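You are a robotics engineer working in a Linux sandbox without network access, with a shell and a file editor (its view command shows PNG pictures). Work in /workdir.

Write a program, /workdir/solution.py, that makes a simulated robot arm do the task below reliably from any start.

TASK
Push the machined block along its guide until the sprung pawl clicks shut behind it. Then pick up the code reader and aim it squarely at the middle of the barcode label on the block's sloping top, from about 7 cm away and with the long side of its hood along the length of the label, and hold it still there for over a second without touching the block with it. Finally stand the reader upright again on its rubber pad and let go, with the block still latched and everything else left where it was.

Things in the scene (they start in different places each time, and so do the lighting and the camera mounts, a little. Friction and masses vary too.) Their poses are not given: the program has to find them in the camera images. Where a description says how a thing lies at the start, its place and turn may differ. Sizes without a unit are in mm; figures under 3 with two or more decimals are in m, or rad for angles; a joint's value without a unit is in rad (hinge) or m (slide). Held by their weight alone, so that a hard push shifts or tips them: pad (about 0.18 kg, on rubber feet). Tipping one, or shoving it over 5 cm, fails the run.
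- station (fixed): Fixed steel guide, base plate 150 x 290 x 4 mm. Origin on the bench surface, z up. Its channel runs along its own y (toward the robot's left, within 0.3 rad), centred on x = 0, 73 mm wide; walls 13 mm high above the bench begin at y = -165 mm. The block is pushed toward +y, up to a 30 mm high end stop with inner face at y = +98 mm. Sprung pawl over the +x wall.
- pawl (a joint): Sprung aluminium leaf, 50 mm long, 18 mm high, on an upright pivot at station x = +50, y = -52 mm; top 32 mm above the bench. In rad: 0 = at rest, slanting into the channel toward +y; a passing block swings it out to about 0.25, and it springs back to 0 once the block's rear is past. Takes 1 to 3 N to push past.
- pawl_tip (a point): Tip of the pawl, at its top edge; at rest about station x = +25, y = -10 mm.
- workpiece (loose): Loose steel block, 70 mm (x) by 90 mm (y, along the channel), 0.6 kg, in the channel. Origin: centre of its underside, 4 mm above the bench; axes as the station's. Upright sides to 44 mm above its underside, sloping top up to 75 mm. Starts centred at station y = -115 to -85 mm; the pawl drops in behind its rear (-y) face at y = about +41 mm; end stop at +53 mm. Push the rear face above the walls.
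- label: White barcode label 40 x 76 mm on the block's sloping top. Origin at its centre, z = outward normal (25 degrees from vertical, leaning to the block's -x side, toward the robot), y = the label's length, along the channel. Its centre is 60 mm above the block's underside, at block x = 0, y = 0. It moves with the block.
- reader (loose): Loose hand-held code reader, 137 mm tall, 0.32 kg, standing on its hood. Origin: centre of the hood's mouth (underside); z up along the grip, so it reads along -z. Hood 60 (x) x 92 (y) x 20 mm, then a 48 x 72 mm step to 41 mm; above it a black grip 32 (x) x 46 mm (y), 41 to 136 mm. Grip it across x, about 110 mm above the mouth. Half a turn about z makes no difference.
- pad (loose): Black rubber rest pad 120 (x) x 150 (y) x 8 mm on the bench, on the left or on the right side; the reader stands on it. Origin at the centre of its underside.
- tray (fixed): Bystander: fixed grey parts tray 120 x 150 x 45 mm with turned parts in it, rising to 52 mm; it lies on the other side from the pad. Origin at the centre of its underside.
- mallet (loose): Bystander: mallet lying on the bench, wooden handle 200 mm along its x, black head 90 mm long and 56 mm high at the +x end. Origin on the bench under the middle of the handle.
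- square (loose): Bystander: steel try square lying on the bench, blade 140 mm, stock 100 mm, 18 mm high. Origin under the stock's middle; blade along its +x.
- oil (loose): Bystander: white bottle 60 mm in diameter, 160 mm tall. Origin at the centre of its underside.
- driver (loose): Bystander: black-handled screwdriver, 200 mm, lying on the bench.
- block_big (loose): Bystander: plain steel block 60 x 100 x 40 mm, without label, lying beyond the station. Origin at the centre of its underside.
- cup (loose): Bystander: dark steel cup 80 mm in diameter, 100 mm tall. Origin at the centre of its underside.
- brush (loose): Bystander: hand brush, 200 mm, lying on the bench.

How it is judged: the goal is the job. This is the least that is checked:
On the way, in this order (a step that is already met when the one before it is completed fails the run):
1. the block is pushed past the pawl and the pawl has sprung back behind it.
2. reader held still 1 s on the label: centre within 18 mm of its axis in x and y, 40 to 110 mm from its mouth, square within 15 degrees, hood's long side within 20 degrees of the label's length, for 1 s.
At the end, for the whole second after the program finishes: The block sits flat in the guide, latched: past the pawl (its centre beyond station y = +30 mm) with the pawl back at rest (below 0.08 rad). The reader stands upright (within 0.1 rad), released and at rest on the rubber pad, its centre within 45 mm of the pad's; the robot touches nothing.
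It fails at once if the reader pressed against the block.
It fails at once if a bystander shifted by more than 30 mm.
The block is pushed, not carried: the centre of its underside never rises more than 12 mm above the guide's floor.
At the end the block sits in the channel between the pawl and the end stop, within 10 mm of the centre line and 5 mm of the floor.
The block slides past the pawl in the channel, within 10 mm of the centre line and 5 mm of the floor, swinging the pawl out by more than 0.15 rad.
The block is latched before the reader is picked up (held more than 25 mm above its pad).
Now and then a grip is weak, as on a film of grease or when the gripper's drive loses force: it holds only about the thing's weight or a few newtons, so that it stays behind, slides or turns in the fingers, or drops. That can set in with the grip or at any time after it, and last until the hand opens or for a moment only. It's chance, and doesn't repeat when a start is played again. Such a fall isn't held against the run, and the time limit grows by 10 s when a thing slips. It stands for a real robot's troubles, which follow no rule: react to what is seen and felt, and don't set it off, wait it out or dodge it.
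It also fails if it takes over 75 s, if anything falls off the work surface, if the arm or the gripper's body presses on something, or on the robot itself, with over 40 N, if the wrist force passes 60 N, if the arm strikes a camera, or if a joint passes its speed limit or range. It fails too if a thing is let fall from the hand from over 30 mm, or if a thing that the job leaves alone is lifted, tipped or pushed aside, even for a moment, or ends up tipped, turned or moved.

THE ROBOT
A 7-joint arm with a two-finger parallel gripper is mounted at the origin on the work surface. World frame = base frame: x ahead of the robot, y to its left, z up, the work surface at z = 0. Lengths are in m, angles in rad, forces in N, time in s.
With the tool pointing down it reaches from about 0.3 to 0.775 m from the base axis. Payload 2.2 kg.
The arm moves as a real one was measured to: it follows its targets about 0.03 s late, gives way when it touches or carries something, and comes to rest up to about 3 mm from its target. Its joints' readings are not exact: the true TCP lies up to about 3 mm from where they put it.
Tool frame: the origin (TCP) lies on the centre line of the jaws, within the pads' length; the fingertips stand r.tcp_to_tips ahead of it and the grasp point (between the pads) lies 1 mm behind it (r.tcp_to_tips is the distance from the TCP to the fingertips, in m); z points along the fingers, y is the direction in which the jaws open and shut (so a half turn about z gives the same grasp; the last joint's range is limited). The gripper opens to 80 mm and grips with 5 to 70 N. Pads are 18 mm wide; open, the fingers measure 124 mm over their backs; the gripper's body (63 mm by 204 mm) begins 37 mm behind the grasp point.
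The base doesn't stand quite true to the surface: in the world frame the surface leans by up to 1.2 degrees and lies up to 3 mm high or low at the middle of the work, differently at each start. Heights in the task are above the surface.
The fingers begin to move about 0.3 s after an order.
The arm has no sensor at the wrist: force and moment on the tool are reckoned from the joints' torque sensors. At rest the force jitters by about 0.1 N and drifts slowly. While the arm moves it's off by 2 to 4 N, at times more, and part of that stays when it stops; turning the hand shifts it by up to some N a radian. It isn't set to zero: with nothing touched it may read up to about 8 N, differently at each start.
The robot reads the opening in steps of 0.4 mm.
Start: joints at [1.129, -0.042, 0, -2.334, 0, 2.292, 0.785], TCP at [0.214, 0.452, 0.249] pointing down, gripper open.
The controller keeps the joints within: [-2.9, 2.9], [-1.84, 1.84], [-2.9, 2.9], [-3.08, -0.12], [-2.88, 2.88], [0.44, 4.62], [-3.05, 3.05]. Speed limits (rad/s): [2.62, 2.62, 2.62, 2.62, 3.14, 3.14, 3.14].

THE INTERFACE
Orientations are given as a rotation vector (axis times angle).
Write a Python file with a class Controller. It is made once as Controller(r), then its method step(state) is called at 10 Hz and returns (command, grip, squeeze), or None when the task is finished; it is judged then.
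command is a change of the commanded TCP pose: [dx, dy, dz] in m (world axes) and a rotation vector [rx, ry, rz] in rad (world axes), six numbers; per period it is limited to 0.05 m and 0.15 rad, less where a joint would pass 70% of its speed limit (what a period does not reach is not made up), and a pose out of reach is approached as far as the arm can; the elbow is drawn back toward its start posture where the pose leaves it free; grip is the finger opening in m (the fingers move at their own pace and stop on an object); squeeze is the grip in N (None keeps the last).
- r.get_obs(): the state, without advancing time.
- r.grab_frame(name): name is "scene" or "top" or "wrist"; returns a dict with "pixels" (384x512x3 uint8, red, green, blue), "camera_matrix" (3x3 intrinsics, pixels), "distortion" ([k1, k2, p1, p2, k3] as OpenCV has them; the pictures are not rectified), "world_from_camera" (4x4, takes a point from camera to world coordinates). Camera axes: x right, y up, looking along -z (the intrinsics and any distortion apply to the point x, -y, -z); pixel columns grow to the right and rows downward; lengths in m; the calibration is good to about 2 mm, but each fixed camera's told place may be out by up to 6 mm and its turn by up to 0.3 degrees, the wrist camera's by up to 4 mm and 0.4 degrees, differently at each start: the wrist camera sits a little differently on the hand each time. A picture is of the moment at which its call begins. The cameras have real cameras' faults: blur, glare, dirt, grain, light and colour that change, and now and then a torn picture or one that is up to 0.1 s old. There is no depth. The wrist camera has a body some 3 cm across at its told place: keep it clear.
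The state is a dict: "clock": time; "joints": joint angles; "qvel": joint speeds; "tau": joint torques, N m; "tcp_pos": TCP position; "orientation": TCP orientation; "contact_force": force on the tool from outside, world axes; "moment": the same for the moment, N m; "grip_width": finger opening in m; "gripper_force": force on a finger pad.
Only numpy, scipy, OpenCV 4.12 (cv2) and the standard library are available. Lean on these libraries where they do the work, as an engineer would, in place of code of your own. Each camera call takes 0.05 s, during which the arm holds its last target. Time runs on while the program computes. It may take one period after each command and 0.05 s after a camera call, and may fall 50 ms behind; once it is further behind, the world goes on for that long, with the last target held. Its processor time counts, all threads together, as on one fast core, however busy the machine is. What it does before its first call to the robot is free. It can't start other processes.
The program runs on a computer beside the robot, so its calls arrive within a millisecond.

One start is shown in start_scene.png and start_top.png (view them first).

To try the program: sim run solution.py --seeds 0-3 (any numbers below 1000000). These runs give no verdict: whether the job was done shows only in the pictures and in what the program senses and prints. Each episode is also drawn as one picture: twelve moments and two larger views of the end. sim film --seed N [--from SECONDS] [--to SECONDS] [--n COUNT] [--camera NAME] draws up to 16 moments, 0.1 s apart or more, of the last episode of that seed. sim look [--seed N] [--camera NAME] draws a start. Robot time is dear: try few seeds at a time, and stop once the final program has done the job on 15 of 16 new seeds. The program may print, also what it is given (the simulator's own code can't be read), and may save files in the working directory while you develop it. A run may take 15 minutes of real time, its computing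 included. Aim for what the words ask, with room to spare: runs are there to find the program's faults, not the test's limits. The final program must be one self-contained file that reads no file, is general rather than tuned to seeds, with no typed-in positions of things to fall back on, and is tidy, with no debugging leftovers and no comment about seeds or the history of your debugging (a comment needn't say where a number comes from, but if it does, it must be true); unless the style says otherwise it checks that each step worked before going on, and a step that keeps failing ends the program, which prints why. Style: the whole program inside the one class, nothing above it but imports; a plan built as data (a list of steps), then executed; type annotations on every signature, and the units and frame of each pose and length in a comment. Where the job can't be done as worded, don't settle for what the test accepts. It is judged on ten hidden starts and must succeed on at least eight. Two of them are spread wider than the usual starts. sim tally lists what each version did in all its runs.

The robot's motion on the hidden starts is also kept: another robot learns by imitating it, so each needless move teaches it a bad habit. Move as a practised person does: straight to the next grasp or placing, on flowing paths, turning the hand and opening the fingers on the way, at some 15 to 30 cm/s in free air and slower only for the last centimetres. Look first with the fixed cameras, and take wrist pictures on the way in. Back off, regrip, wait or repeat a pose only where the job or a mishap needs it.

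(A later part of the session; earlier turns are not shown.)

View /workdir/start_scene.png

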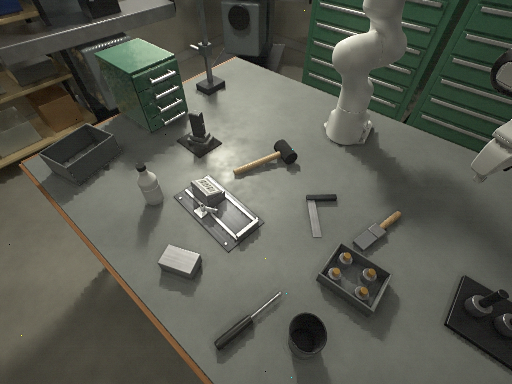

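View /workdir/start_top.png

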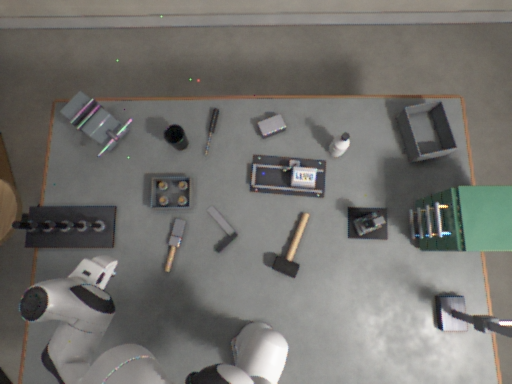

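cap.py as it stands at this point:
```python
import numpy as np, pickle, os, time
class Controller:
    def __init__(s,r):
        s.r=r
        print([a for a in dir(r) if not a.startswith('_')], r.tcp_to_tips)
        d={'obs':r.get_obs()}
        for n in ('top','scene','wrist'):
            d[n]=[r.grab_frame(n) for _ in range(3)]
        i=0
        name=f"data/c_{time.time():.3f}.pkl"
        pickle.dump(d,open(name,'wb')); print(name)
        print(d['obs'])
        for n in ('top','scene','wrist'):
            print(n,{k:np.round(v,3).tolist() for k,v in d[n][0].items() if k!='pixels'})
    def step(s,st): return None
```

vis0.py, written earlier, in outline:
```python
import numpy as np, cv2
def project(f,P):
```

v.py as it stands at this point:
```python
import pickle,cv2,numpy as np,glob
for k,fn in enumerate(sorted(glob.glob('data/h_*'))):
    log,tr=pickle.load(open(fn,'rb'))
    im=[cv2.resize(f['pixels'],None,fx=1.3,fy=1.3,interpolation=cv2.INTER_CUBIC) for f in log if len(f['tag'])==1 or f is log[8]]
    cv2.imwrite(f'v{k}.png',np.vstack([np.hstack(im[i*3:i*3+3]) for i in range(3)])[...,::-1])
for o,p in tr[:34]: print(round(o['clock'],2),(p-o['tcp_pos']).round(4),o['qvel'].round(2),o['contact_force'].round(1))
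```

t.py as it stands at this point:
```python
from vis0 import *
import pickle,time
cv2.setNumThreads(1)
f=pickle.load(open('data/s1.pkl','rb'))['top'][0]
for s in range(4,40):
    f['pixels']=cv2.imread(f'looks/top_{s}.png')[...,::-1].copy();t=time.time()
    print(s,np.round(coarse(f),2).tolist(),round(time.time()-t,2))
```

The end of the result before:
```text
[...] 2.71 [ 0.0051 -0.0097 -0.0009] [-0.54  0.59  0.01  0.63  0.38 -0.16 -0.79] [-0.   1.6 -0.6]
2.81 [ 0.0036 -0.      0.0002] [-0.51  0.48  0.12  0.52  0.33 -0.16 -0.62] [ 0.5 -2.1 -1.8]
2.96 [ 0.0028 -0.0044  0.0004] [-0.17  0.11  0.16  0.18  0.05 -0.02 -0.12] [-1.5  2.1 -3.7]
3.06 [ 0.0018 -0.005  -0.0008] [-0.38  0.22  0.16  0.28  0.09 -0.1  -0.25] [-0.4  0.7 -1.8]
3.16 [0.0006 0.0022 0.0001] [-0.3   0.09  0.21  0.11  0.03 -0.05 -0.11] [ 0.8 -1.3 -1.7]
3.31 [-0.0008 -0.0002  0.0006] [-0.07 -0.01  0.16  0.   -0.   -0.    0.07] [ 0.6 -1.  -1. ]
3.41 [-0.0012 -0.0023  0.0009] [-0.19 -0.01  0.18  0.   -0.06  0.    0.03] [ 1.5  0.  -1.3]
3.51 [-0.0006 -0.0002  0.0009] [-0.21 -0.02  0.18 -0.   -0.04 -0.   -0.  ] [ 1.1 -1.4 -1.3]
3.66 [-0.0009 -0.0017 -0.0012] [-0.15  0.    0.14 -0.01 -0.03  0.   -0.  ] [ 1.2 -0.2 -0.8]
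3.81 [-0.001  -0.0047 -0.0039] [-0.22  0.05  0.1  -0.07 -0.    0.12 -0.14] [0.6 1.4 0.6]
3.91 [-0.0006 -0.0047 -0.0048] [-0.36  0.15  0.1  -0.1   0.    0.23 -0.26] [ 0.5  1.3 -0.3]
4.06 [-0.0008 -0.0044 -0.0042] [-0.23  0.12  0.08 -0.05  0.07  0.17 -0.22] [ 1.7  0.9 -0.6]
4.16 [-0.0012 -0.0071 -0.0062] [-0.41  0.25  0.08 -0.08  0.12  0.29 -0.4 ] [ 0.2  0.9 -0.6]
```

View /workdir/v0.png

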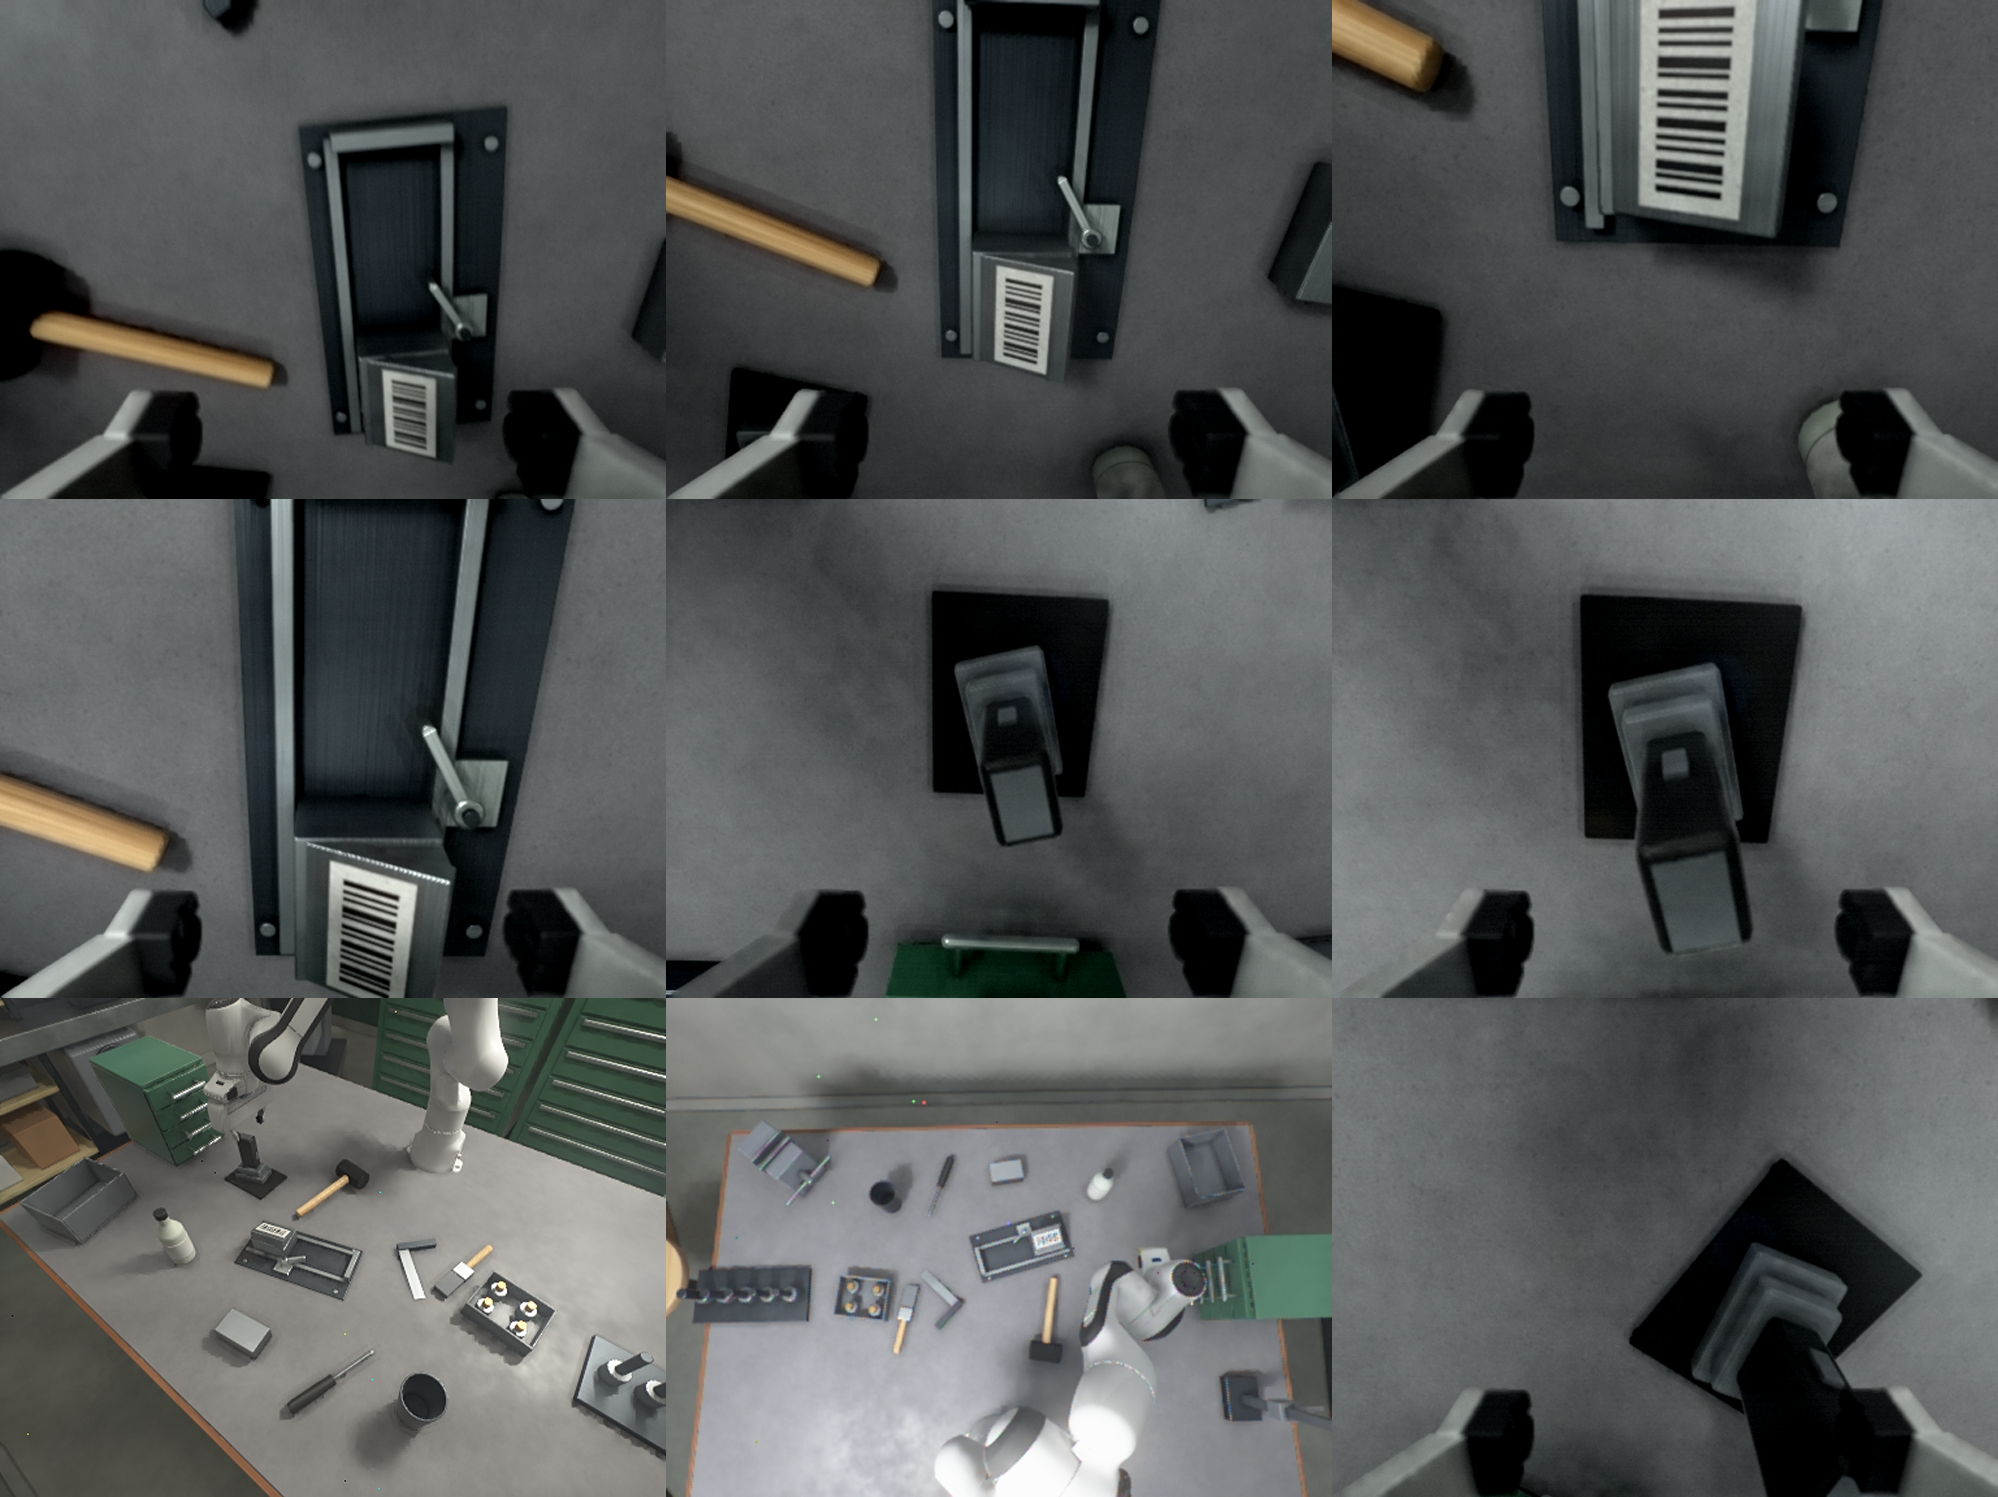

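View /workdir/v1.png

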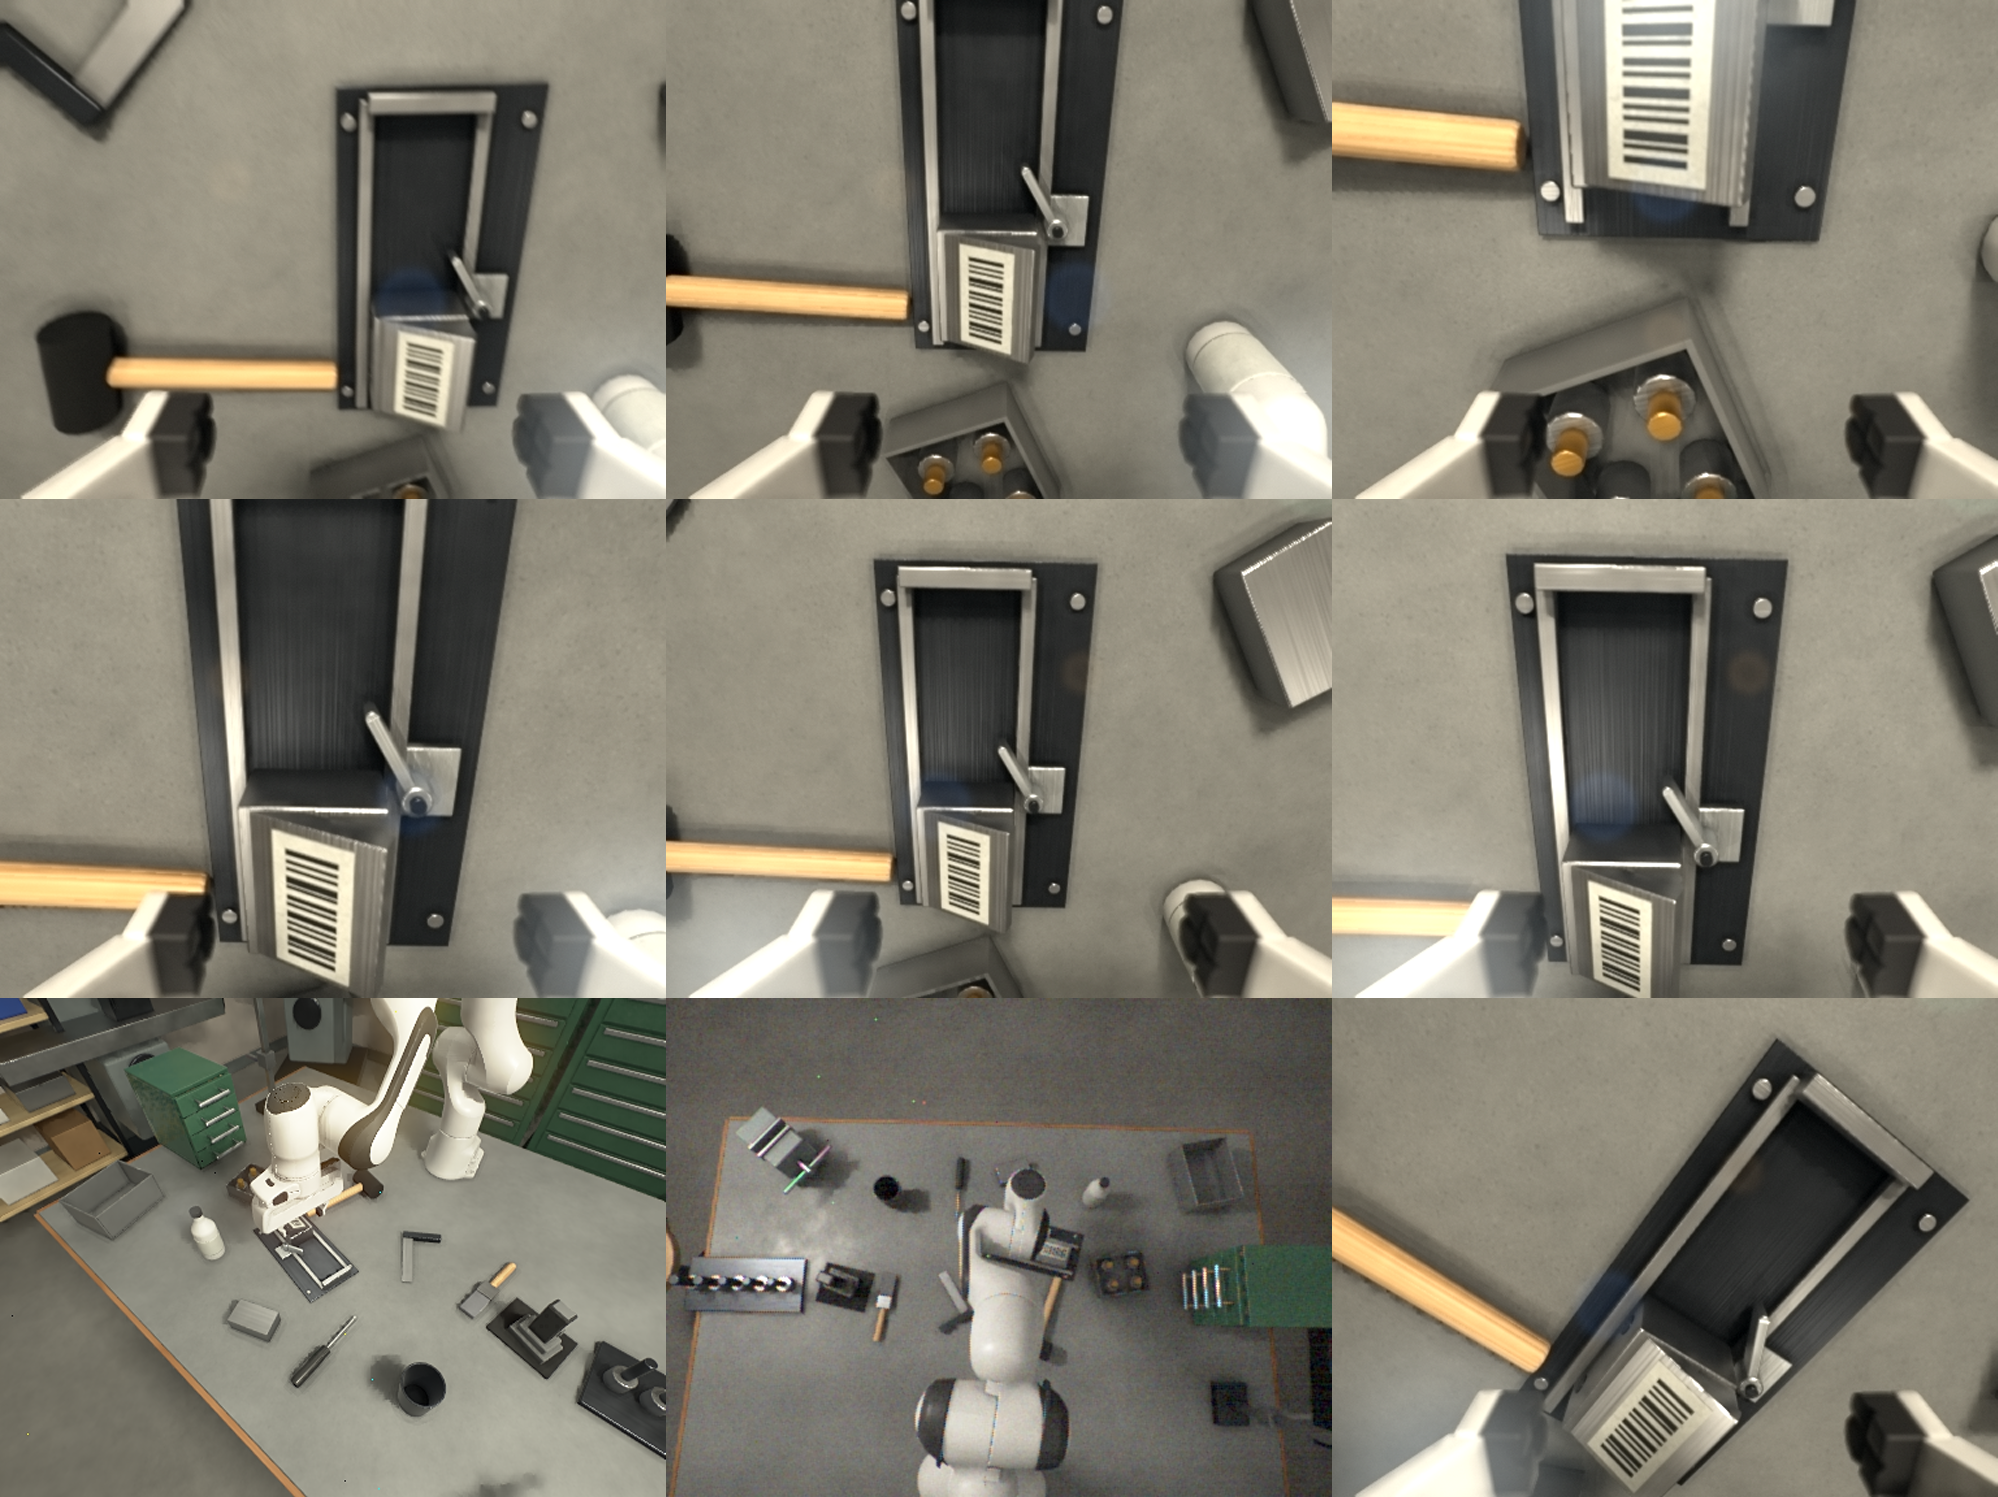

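```bash
cd /workdir; cat > cap.py <<'E'
import pickle, time
class Controller:
    def __init__(s,r):
        d={'obs':r.get_obs()}
        for n in ('top','scene','wrist'): d[n]=[r.grab_frame(n)]
        name=f"data/c_{time.time():.4f}.pkl"
        pickle.dump(d,open(name,'wb')); print(name)
    def step(s,st): return None
E
for s in 7 11 12 17 20 21 23 28 30 35 39; do f=$(sim run cap.py --seeds $s | grep -o 'data/c_.*pkl'); mv $f data/s$s.pkl; done; ls data
cat > v.py <<'E'
import pickle,cv2,numpy as np
from vis0 import project
log,_=pickle.load(open('data/h_0.53_-0.38.pkl','rb'))
f=[f for f in log if f['tag']=='e'][0]
a=cv2.resize((255*(f['pixels'][100:370,170:370]/255)**.5).astype('u1'),None,fx=4,fy=4,interpolation=cv2.INTER_CUBIC)
log,_=pickle.load(open('data/h_0.56_-0.08.pkl','rb'))
f=[f for f in log if f['tag']=='e'][0]
px=(np.array([[1548,964],[1750,965],[1787,561],[1506,555]])-[1332,499]+.5)/1.3-.5
P=np.array([[-.075,-.17,.004],[.075,-.17,.004],[.075,.12,.002],[-.075,.12,.002]])
ok,rv,tv=cv2.solvePnP(P,px,f['camera_matrix'],np.array(f['distortion']),flags=cv2.SOLVEPNP_SQPNP)
o=[a]
for z in (.013,.03):
    X,Y=np.meshgrid(np.arange(-270,270)/3000,.15-np.arange(1080)/3000)
    uv=cv2.projectPoints(np.stack([X,Y,X*0+z],-1).reshape(-1,3),rv,tv,f['camera_matrix'],np.array(f['distortion']))[0].reshape(1080,540,2).astype('f4')
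    m=cv2.remap(f['pixels'],uv,None,cv2.INTER_CUBIC); m[::30,::3]=(255,0,0); m[::3,::30]=(255,0,0); m[450]=m[:,270][0]=(0,255,0); m[:,270]=(0,255,0); o.append(m)
cv2.imwrite('v.png',np.hstack(o)[...,::-1])
E
python3 v.py
```

View /workdir/v.png

```text
h_0.53_-0.38.pkl
h_0.56_-0.08.pkl
s0.pkl
s1.pkl
s11.pkl
s12.pkl
s17.pkl
s2.pkl
s20.pkl
s21.pkl
s23.pkl
s28.pkl
s3.pkl
s30.pkl
s35.pkl
s39.pkl
s7.pkl
```

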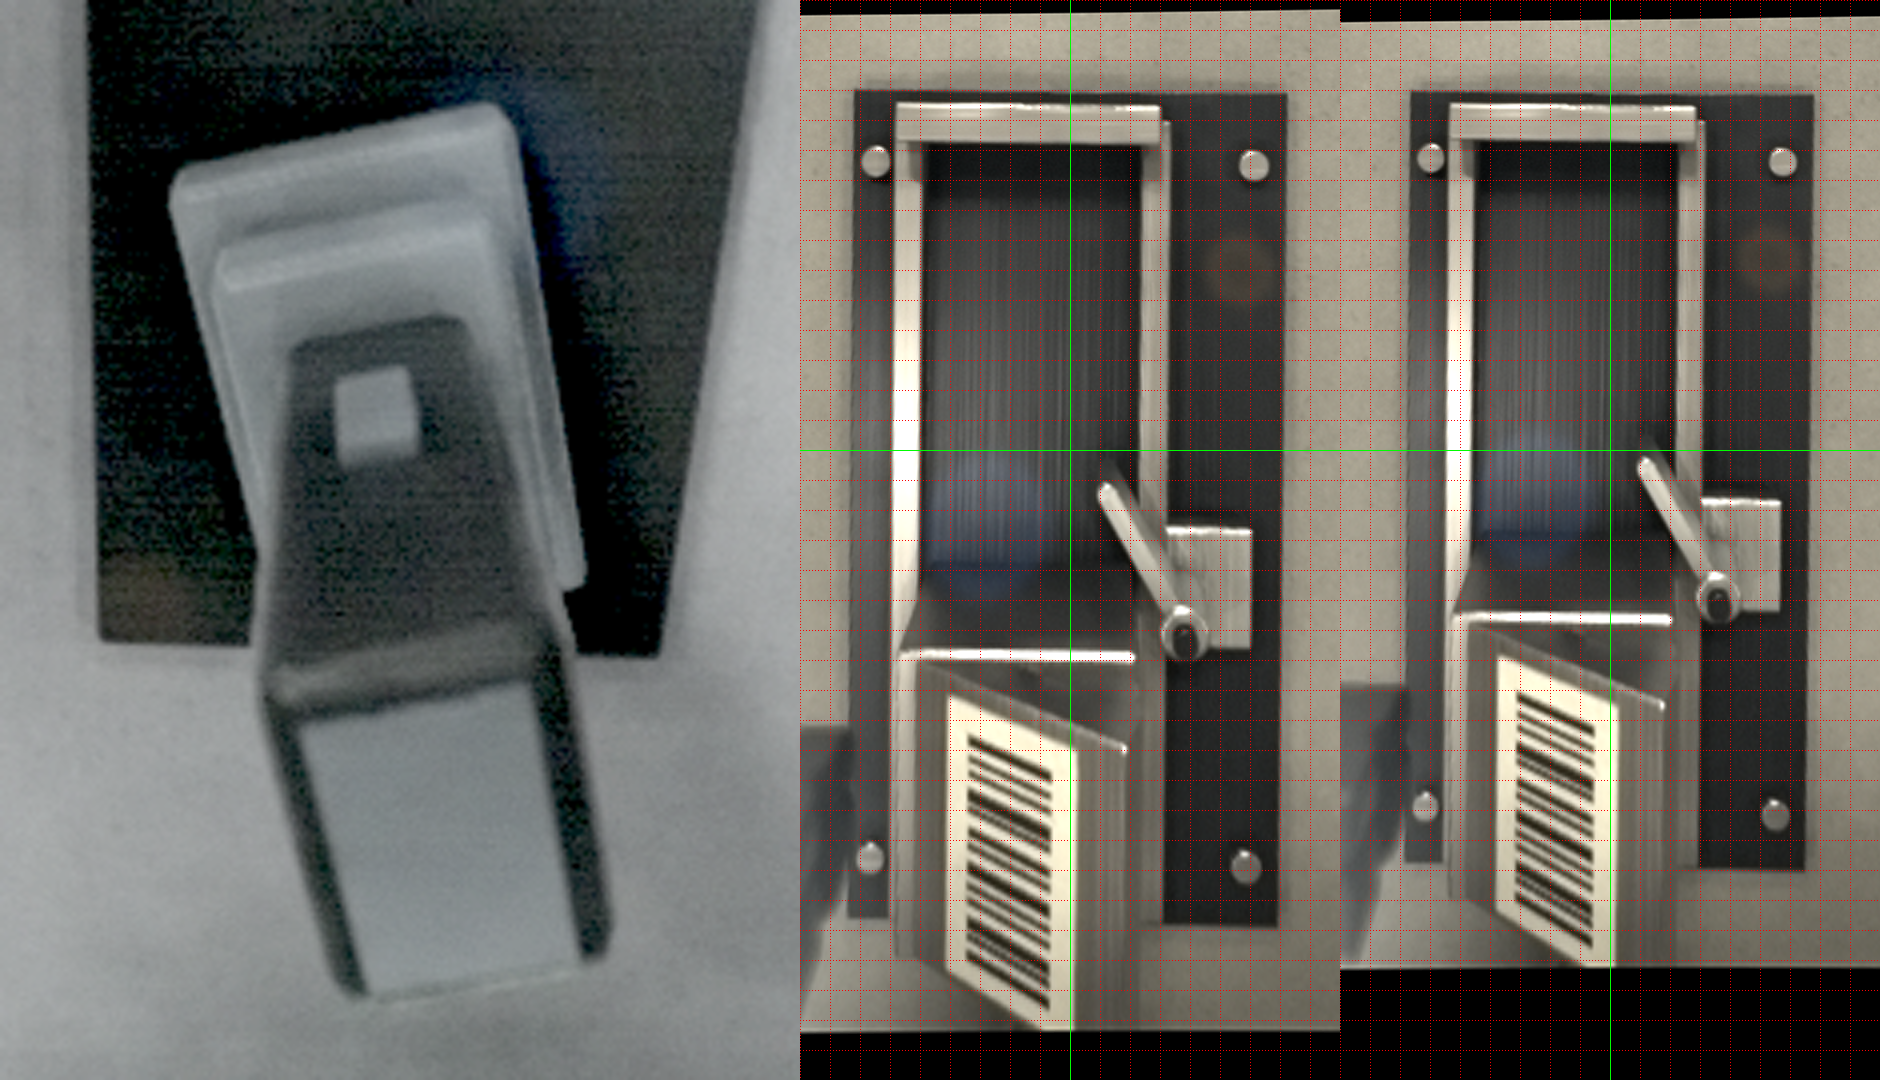

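```bash
cd /workdir; mkdir -p src; cat > src/vision.txt <<'E'
    # ------------------------------------------------------------------ geometry and models

    @staticmethod
    def _pose(x: float = 0.0, y: float = 0.0, z: float = 0.0,
              rx: float = 0.0, ry: float = 0.0, rz: float = 0.0) -> np.ndarray:
        """Pose from a position (m) and a rotation vector (rad), both in the parent frame."""
        pose = np.eye(4)
        pose[:3, :3] = cv2.Rodrigues(np.array([rx, ry, rz], float))[0]
        pose[:3, 3] = x, y, z
        return pose

    @staticmethod
    def _change(start: np.ndarray, end: np.ndarray) -> np.ndarray:
        """Shift (m) and turn (rad) between two poses, along the axes of their parent frame."""
        turn = Rotation.from_matrix(end[:3, :3] @ start[:3, :3].T).as_rotvec()
        return np.r_[end[:3, 3] - start[:3, 3], turn]

    def _changed(self, pose: np.ndarray, change: np.ndarray) -> np.ndarray:
        """The pose after a shift (m) and turn (rad) along the axes of its parent frame."""
        moved = self._pose(0, 0, 0, *change[3:]) @ pose
        moved[:3, 3] = pose[:3, 3] + change[:3]
        return moved

    def _median(self, poses: Sequence[np.ndarray]) -> np.ndarray:
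        """Median of nearby poses (m, all in one frame)."""
        return self._changed(poses[0], np.median([self._change(poses[0], p) for p in poses], axis=0))

    @staticmethod
    def _grid(*spans: tuple[float, float], pitch: float) -> np.ndarray:
        """Points (m) filling the x, y and z spans (m, in the caller's frame) at the pitch (m)."""
        axes = [np.arange(low, high + pitch / 2, pitch) for low, high in spans]
        return np.stack(np.meshgrid(*axes), axis=-1).reshape(-1, 3)

    def _model(self, boxes: Sequence[tuple], pitch: float = 0.004) -> dict:
        """Sample the edges of the boxes (mm, model frame) at the pitch (m); the result is in m."""
        solids, rows = [], []
        for centre, size, shade in boxes:
            centre, half = np.array(centre) / 1000, np.array(size) / 2000
            solids.append((centre, half))
            for axis, side_a, side_b in product(range(3), (-1, 1), (-1, 1)):
                along, face_a, face_b = np.roll(np.eye(3), -axis, axis=0) * [[1], [side_a], [side_b]]
                count = int(2 * half[axis] / pitch)
                for share in np.linspace(-1, 1, count + 2)[1:-1]:
                    rows.append([*(centre + half * (share * along + face_a + face_b)), *face_a, *face_b, shade])
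        points, face_a, face_b, shade = np.hsplit(np.array(rows), [3, 6, 9])
        return {"solids": solids, "points": points, "faces": (face_a, face_b),
                "tangents": np.cross(face_a, face_b), "shade": shade[:, 0]}

    def _hand(self) -> tuple[dict, np.ndarray]:
        """The fingers and the gripper's body as solids (m, tool frame), and the TCP pose (m, world)."""
        offset = self.state["grip_width"] / 2 + 0.013
        solids = [(np.array([0, side * offset, -0.018]), np.array([0.013, 0.016, 0.029])) for side in (-1, 1)]
        solids.append((np.array([0, 0, -0.088]), np.array([*self.BODY_HALF, 0.05])))
        return {"solids": solids}, self._tcp()

    # ------------------------------------------------------------------ matching models to pictures

    def _look(self, camera: str) -> dict:
        """Take a picture; return it undistorted, with its projection and its viewpoint (m, world)."""
        self.state = self.robot.get_obs()
        frame = self.robot.grab_frame(camera)
        matrix, mount = np.asarray(frame["camera_matrix"]), np.asarray(frame["world_from_camera"])
        grey = cv2.cvtColor(frame["pixels"], cv2.COLOR_RGB2GRAY)
        maps = cv2.initUndistortRectifyMap(matrix, np.asarray(frame["distortion"]), None, matrix,
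                                           grey.shape[::-1], cv2.CV_32FC1)
        shades = cv2.remap(np.log(grey + np.float32(15)), *maps, cv2.INTER_LINEAR, borderMode=cv2.BORDER_REPLICATE)
        view = {"shades": shades, "eye": mount[:3, 3], "hand": self._hand(),
                "projection": matrix @ np.diag([1, -1, -1]) @ np.linalg.inv(mount)[:3]}
        return self._with_edges(view, 1.0)

    @staticmethod
    def _with_edges(view: dict, blur: float) -> dict:
        """The view with its brightness gradient at this blur (pixels) and that gradient's noise level."""
        smooth = cv2.GaussianBlur(view["shades"], (0, 0), blur)
        gradient = cv2.merge([cv2.Sobel(smooth, cv2.CV_32F, *order, scale=1 / 8) for order in ((1, 0), (0, 1))])
        return {**view, "gradient": gradient, "noise": 0.012 + 3 * float(np.median(np.abs(gradient[::4, ::4])))}

    @staticmethod
    def _project(view: dict, points: np.ndarray) -> np.ndarray:
        """Pixels at which points (m, world) appear."""
        pixels = cv2.perspectiveTransform(points.reshape(1, -1, 3), view["projection"])
        return pixels.reshape(*points.shape[:-1], 2)

    @staticmethod
    def _sample(image: np.ndarray, pixels: np.ndarray) -> np.ndarray:
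        """Image values at a table of pixels; zero outside the image."""
        return cv2.remap(image, pixels.astype(np.float32), None, cv2.INTER_LINEAR)

    def _outline(self, view: dict, model: dict, pose: np.ndarray,
                 others: Sequence[tuple] = ()) -> tuple[np.ndarray, np.ndarray, np.ndarray]:
        """Outline of the model's boxes at the pose (m, world), less what the hand and the others hide.

        Returns its points (m, world), their inward normals in the picture, and their boxes' shades.
        """
        sight = (view["eye"] - pose[:3, 3]) @ pose[:3, :3] - model["points"]
        front_a, front_b = (np.sum(face * sight, axis=1) > 0 for face in model["faces"])
        rim = front_a != front_b
        points = model["points"][rim] @ pose[:3, :3].T + pose[:3, 3]
        tangents = (model["tangents"] * np.where(front_a, 1, -1)[:, None])[rim] @ pose[:3, :3].T
        pixels = self._project(view, points)
        seen = np.all((pixels > 3) & (pixels < np.array(view["shades"].shape[::-1]) - 4), axis=1)
        for body, place in ((model, pose), view["hand"], *others):
            origins = (points - place[:3, 3]) @ place[:3, :3]
            rays = (view["eye"] - points) @ place[:3, :3] + 1e-9
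            for centre, half in body["solids"]:
                middle, spread = (centre - origins) / rays, (half - 0.0004) / np.abs(rays)
                seen &= np.maximum((middle - spread).max(axis=1), 0) >= np.minimum((middle + spread).min(axis=1), 1)
        along = self._project(view, points + 1e-4 * tangents) - pixels
        normals = along[:, ::-1] * [1, -1] / (np.linalg.norm(along, axis=1, keepdims=True) + 1e-9)
        return points[seen], normals[seen].astype(np.float32), model["shade"][rim][seen].astype(np.float32)

    def _contrast(self, view: dict, pixels: np.ndarray, normals: np.ndarray,
                  shade: np.ndarray) -> tuple[np.ndarray, np.ndarray]:
        """Brightness step across outline pixels, in the sense expected, and how edge-like it is (0 to 1)."""
        right, down = cv2.split(self._sample(view["gradient"], pixels))
        across = right * normals[:, 0] + down * normals[:, 1]
        across = np.where(shade == 0, np.abs(across), np.maximum(across * shade, 0))
        power = right ** 2 + down ** 2
        return across, across ** 4 / ((power + 1e-9) * (power + view["noise"] ** 2))

    def _scores(self, views: Sequence[dict], model: dict, pose: np.ndarray, shifts: np.ndarray,
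                others: Sequence[tuple] = ()) -> np.ndarray:
        """Share of the outline that lies on edges, for each shift (m, world) of the pose (m, world)."""
        total, count = np.zeros(len(shifts)), 4
        for view in views:
            points, normals, shade = self._outline(view, model, pose, others)
            if len(points):
                pixels = self._project(view, points.astype(np.float32) + shifts[:, None].astype(np.float32))
                total += self._contrast(view, pixels, normals, shade)[1].sum(axis=1)
                count += len(points)
        return total / count

    def _search(self, views: Sequence[dict], model: dict, poses: Sequence[np.ndarray], shifts: np.ndarray,
                others: Sequence[tuple] = (), keep: int = 1, apart: float = 0.03) -> list[np.ndarray]:
        """The best matches among all shifts (m, world) of the poses (m, world), some way (m) apart."""
        scores = np.array([self._scores(views, model, pose, shifts, others) for pose in poses])
        found = []
        for _ in range(keep):
            which, where = np.unravel_index(scores.argmax(), scores.shape)
            found.append(self._pose(*shifts[where]) @ poses[which])
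            scores[:, np.linalg.norm(shifts - shifts[where], axis=1) < apart] = 0
        return found

    def _fit(self, views: Sequence[dict], model: dict, guess: np.ndarray, slack: Sequence[float],
             others: Sequence[tuple] = ()) -> tuple[float, np.ndarray]:
        """Draw the outline onto the nearest edges; return the score and the pose (m, world).

        The slack is how far off the guess may be, in m and rad along the model's own axes.
        """
        slack, offset, pose = np.array(slack, float), np.zeros(6), guess
        for reach in (4, 3, 2, 2):
            steps = np.arange(-reach, reach + 0.1, 0.25)  # pixels
            rows, gaps = [np.eye(6)], [-offset]
            for view in views:
                points, normals, shade = self._outline(view, model, pose, others)
                if not len(points):
                    continue
                pixels = self._project(view, points)
                across, quality = self._contrast(view, pixels + steps[:, None, None] * normals, normals, shade)
                peak = (across * np.exp(-0.5 * (steps[:, None] / reach) ** 2)) ** 6 + 1e-30
                gap = np.average(steps[:, None] + 0 * peak, axis=0, weights=peak)
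                weight = np.average(quality, axis=0, weights=peak) / np.hypot(1, 2.5 * gap / reach)
                axes = pose[:3, :3].T[:, None]
                motions = np.concatenate([axes + 0 * points, np.cross(axes, points - pose[:3, 3])])
                slopes = np.sum((self._project(view, points + 1e-5 * motions) - pixels) * normals, axis=2) / 1e-5
                rows.append(slopes.T * slack * weight[:, None])
                gaps.append(gap * weight)
            offset += np.linalg.lstsq(np.vstack(rows), np.concatenate(gaps), rcond=None)[0]
            pose = guess @ self._pose(*(offset * slack))
        return float(self._scores(views, model, pose, np.zeros((1, 3)), others)[0]), pose
E
cat > src/models.txt <<'E'
    # Models: boxes as (centre, size, shade), in mm in the thing's own frame.
    # Shade: +1 lighter than what surrounds it, -1 darker, 0 either.
    PLATE = (((13, -30, 2), (150, 290, 4), -1),)
    RAILS = (((-41.5, -28, 8.5), (10, 274, 9), 1), ((41.5, -28, 8.5), (10, 274, 9), 1),
             ((0, 104, 17), (82, 12, 26), 1))
    BLOCK = (((0, 0, 22), (70, 90, 44), 0), ((12, 0, 52), (40, 88, 16), 0), ((22, 0, 66), (20, 88, 14), 0))
    LABEL = (((0, 0, 0), (40, 76, 0.2), 1),)
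    PAWL = (((0, 29, 23), (6, 42, 18), 1),)
    PAD = (((0, 0, 4), (120, 150, 8), -1),)
    READER = (((0, 0, 10), (59, 91, 19), 0), ((0, 0, 30), (47, 71, 20), 0),
              ((0, 0, 88), (31, 45, 94), -1), ((0, 0, 136.5), (25, 39, 1), 1))
E
cat > t.py <<'E'
import pickle,glob,time,cv2,numpy as np
from itertools import product
from typing import Sequence
from scipy.spatial.transform import Rotation
cv2.setNumThreads(1); np.set_printoptions(suppress=True,precision=3,linewidth=200)
exec('class C:\n'+open('src/models.txt').read()+open('src/vision.txt').read())
C._tcp=lambda s:s._pose(*s.state['tcp_pos'],*s.state['orientation'])
c=C()
class R:
    def __init__(s,f,o): s.f=f;s.o=o
    def get_obs(s): return s.o
    def grab_frame(s,n): return s.f
def view(f,o=None): c.robot=R(f,o or f['obs']); return c._look('')
def draw(v,items,k=2):
    g=cv2.normalize(v['shades'],None,0,255,cv2.NORM_MINMAX).astype('u1'); im=cv2.cvtColor(cv2.resize(g,None,fx=k,fy=k),cv2.COLOR_GRAY2BGR)
    for m,p,*o in items:
        P=c._outline(v,m,p,*o)[0]
        if len(P):
          for u in c._project(v,P): cv2.circle(im,tuple(np.round((u+.5)*k-.5).astype(int).tolist()),1 if k>=2 else 0,(0,0,255),-1)
    return im
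M=c._model
plate,st,pad,padc,rd,lab,blk=M(C.PLATE,.016),M(C.PLATE+C.RAILS,.006),M(C.PAD),M(C.PAD,.014),M(C.READER),M(C.LABEL,.003),M(C.BLOCK)
L=c._pose(0,0,.06,0,-np.radians(25),0)
FLAT=(.01,.01,0,0,0,.1)
if __name__=='__main__':
  ims=[]
  for fn in sorted(glob.glob('data/s*.pkl')):
    d=pickle.load(open(fn,'rb')); t=time.time()
    V=[view(d[n][0],d['obs']) for n in('top','scene')]; B=[c._with_edges(v,1.8) for v in V]
    res=[]
    cand=c._search(B,plate,[c._pose(.55,rz=a) for a in np.arange(-.45,.46,.09)],c._grid((-.25,.25),(-.35,.35),(0,0),pitch=.012),keep=3)
    F=sorted([[c._fit([v],st,c._fit([v],plate,g,FLAT)[1],FLAT) for v in V] for g in cand],key=lambda f:-f[0][0]-f[1][0]); S=F[0]
    print(fn,[(round(f[0][0],2),round(f[1][0],2)) for f in F],c._change(S[0][1],S[1][1])[[0,1,5]],S[0][1][:2,3],round(time.time()-t,2))
    cand=sum([c._search(B,padc,[c._pose(.48,y,rz=a) for a in np.arange(-.6,.61,.15)],c._grid((-.25,.28),(-.25,.25),(0,0),pitch=.012),keep=3) for y in(-.35,.35)],[])
    F=sorted([[c._fit([v],pad,g,FLAT,[(rd,g)]) for v in V] for g in cand],key=lambda f:-f[0][0]-f[1][0]); P=F[0]
    print('   pad',[(round(f[0][0],2),round(f[1][0],2)) for f in F[:3]],c._change(P[0][1],P[1][1])[[0,1,5]],P[0][1][:2,3],round(time.time()-t,2))
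    for v,s,p in zip(V,S,P):
        g=c._search([v],rd,[p[1]@c._pose(z=.008,rz=a) for a in np.arange(-1.57,1.57,.13)],c._grid((-.03,.03),(-.03,.03),(0,0),pitch=.005))[0]
        sc,r=c._fit([v],rd,g,FLAT)
        g=c._search([v],lab,[s[1]@c._pose(y=-.1,z=.004)@L],c._grid((-.003,.003),(-.04,.16),(0,0),pitch=.003)@s[1][:3,:3].T)[0]
        sl,l=c._fit([v],lab,g,(.002,.01,0,0,0,0))
        print('     rd',round(sc,2),c._change(p[1],r)[[0,1,5]],'lab',round(sl,2),(np.linalg.inv(s[1])@l)[:3,3],round(time.time()-t,2))
        ims.append(draw(v,[(st,s[1]),(pad,p[1]),(rd,r),(lab,l)],1.3)[120:420,120:600])
  ims+=[ims[0]*0]*(-len(ims)%4)
  cv2.imwrite('v.png',np.vstack([np.hstack(ims[i:i+4]) for i in range(0,len(ims),4)]))
E
OMP_NUM_THREADS=1 python3 t.py
```

View /workdir/v.png

```text
Traceback (most recent call last):
  File "/workdir/t.py", line 29, in <module>
    V=[view(d[n][0],d['obs']) for n in('top','scene')]; B=[c._with_edges(v,1.8) for v in V]
       ~~~~^^^^^^^^^^^^^^^^^^
  File "/workdir/t.py", line 13, in view
    def view(f,o=None): c.robot=R(f,o or f['obs']); return c._look('')
                                                           ~~~~~~~^^^^
  File "<string>", line 79, in _look
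  File "<string>", line 65, in _hand
AttributeError: 'C' object has no attribute 'BODY_HALF'
```

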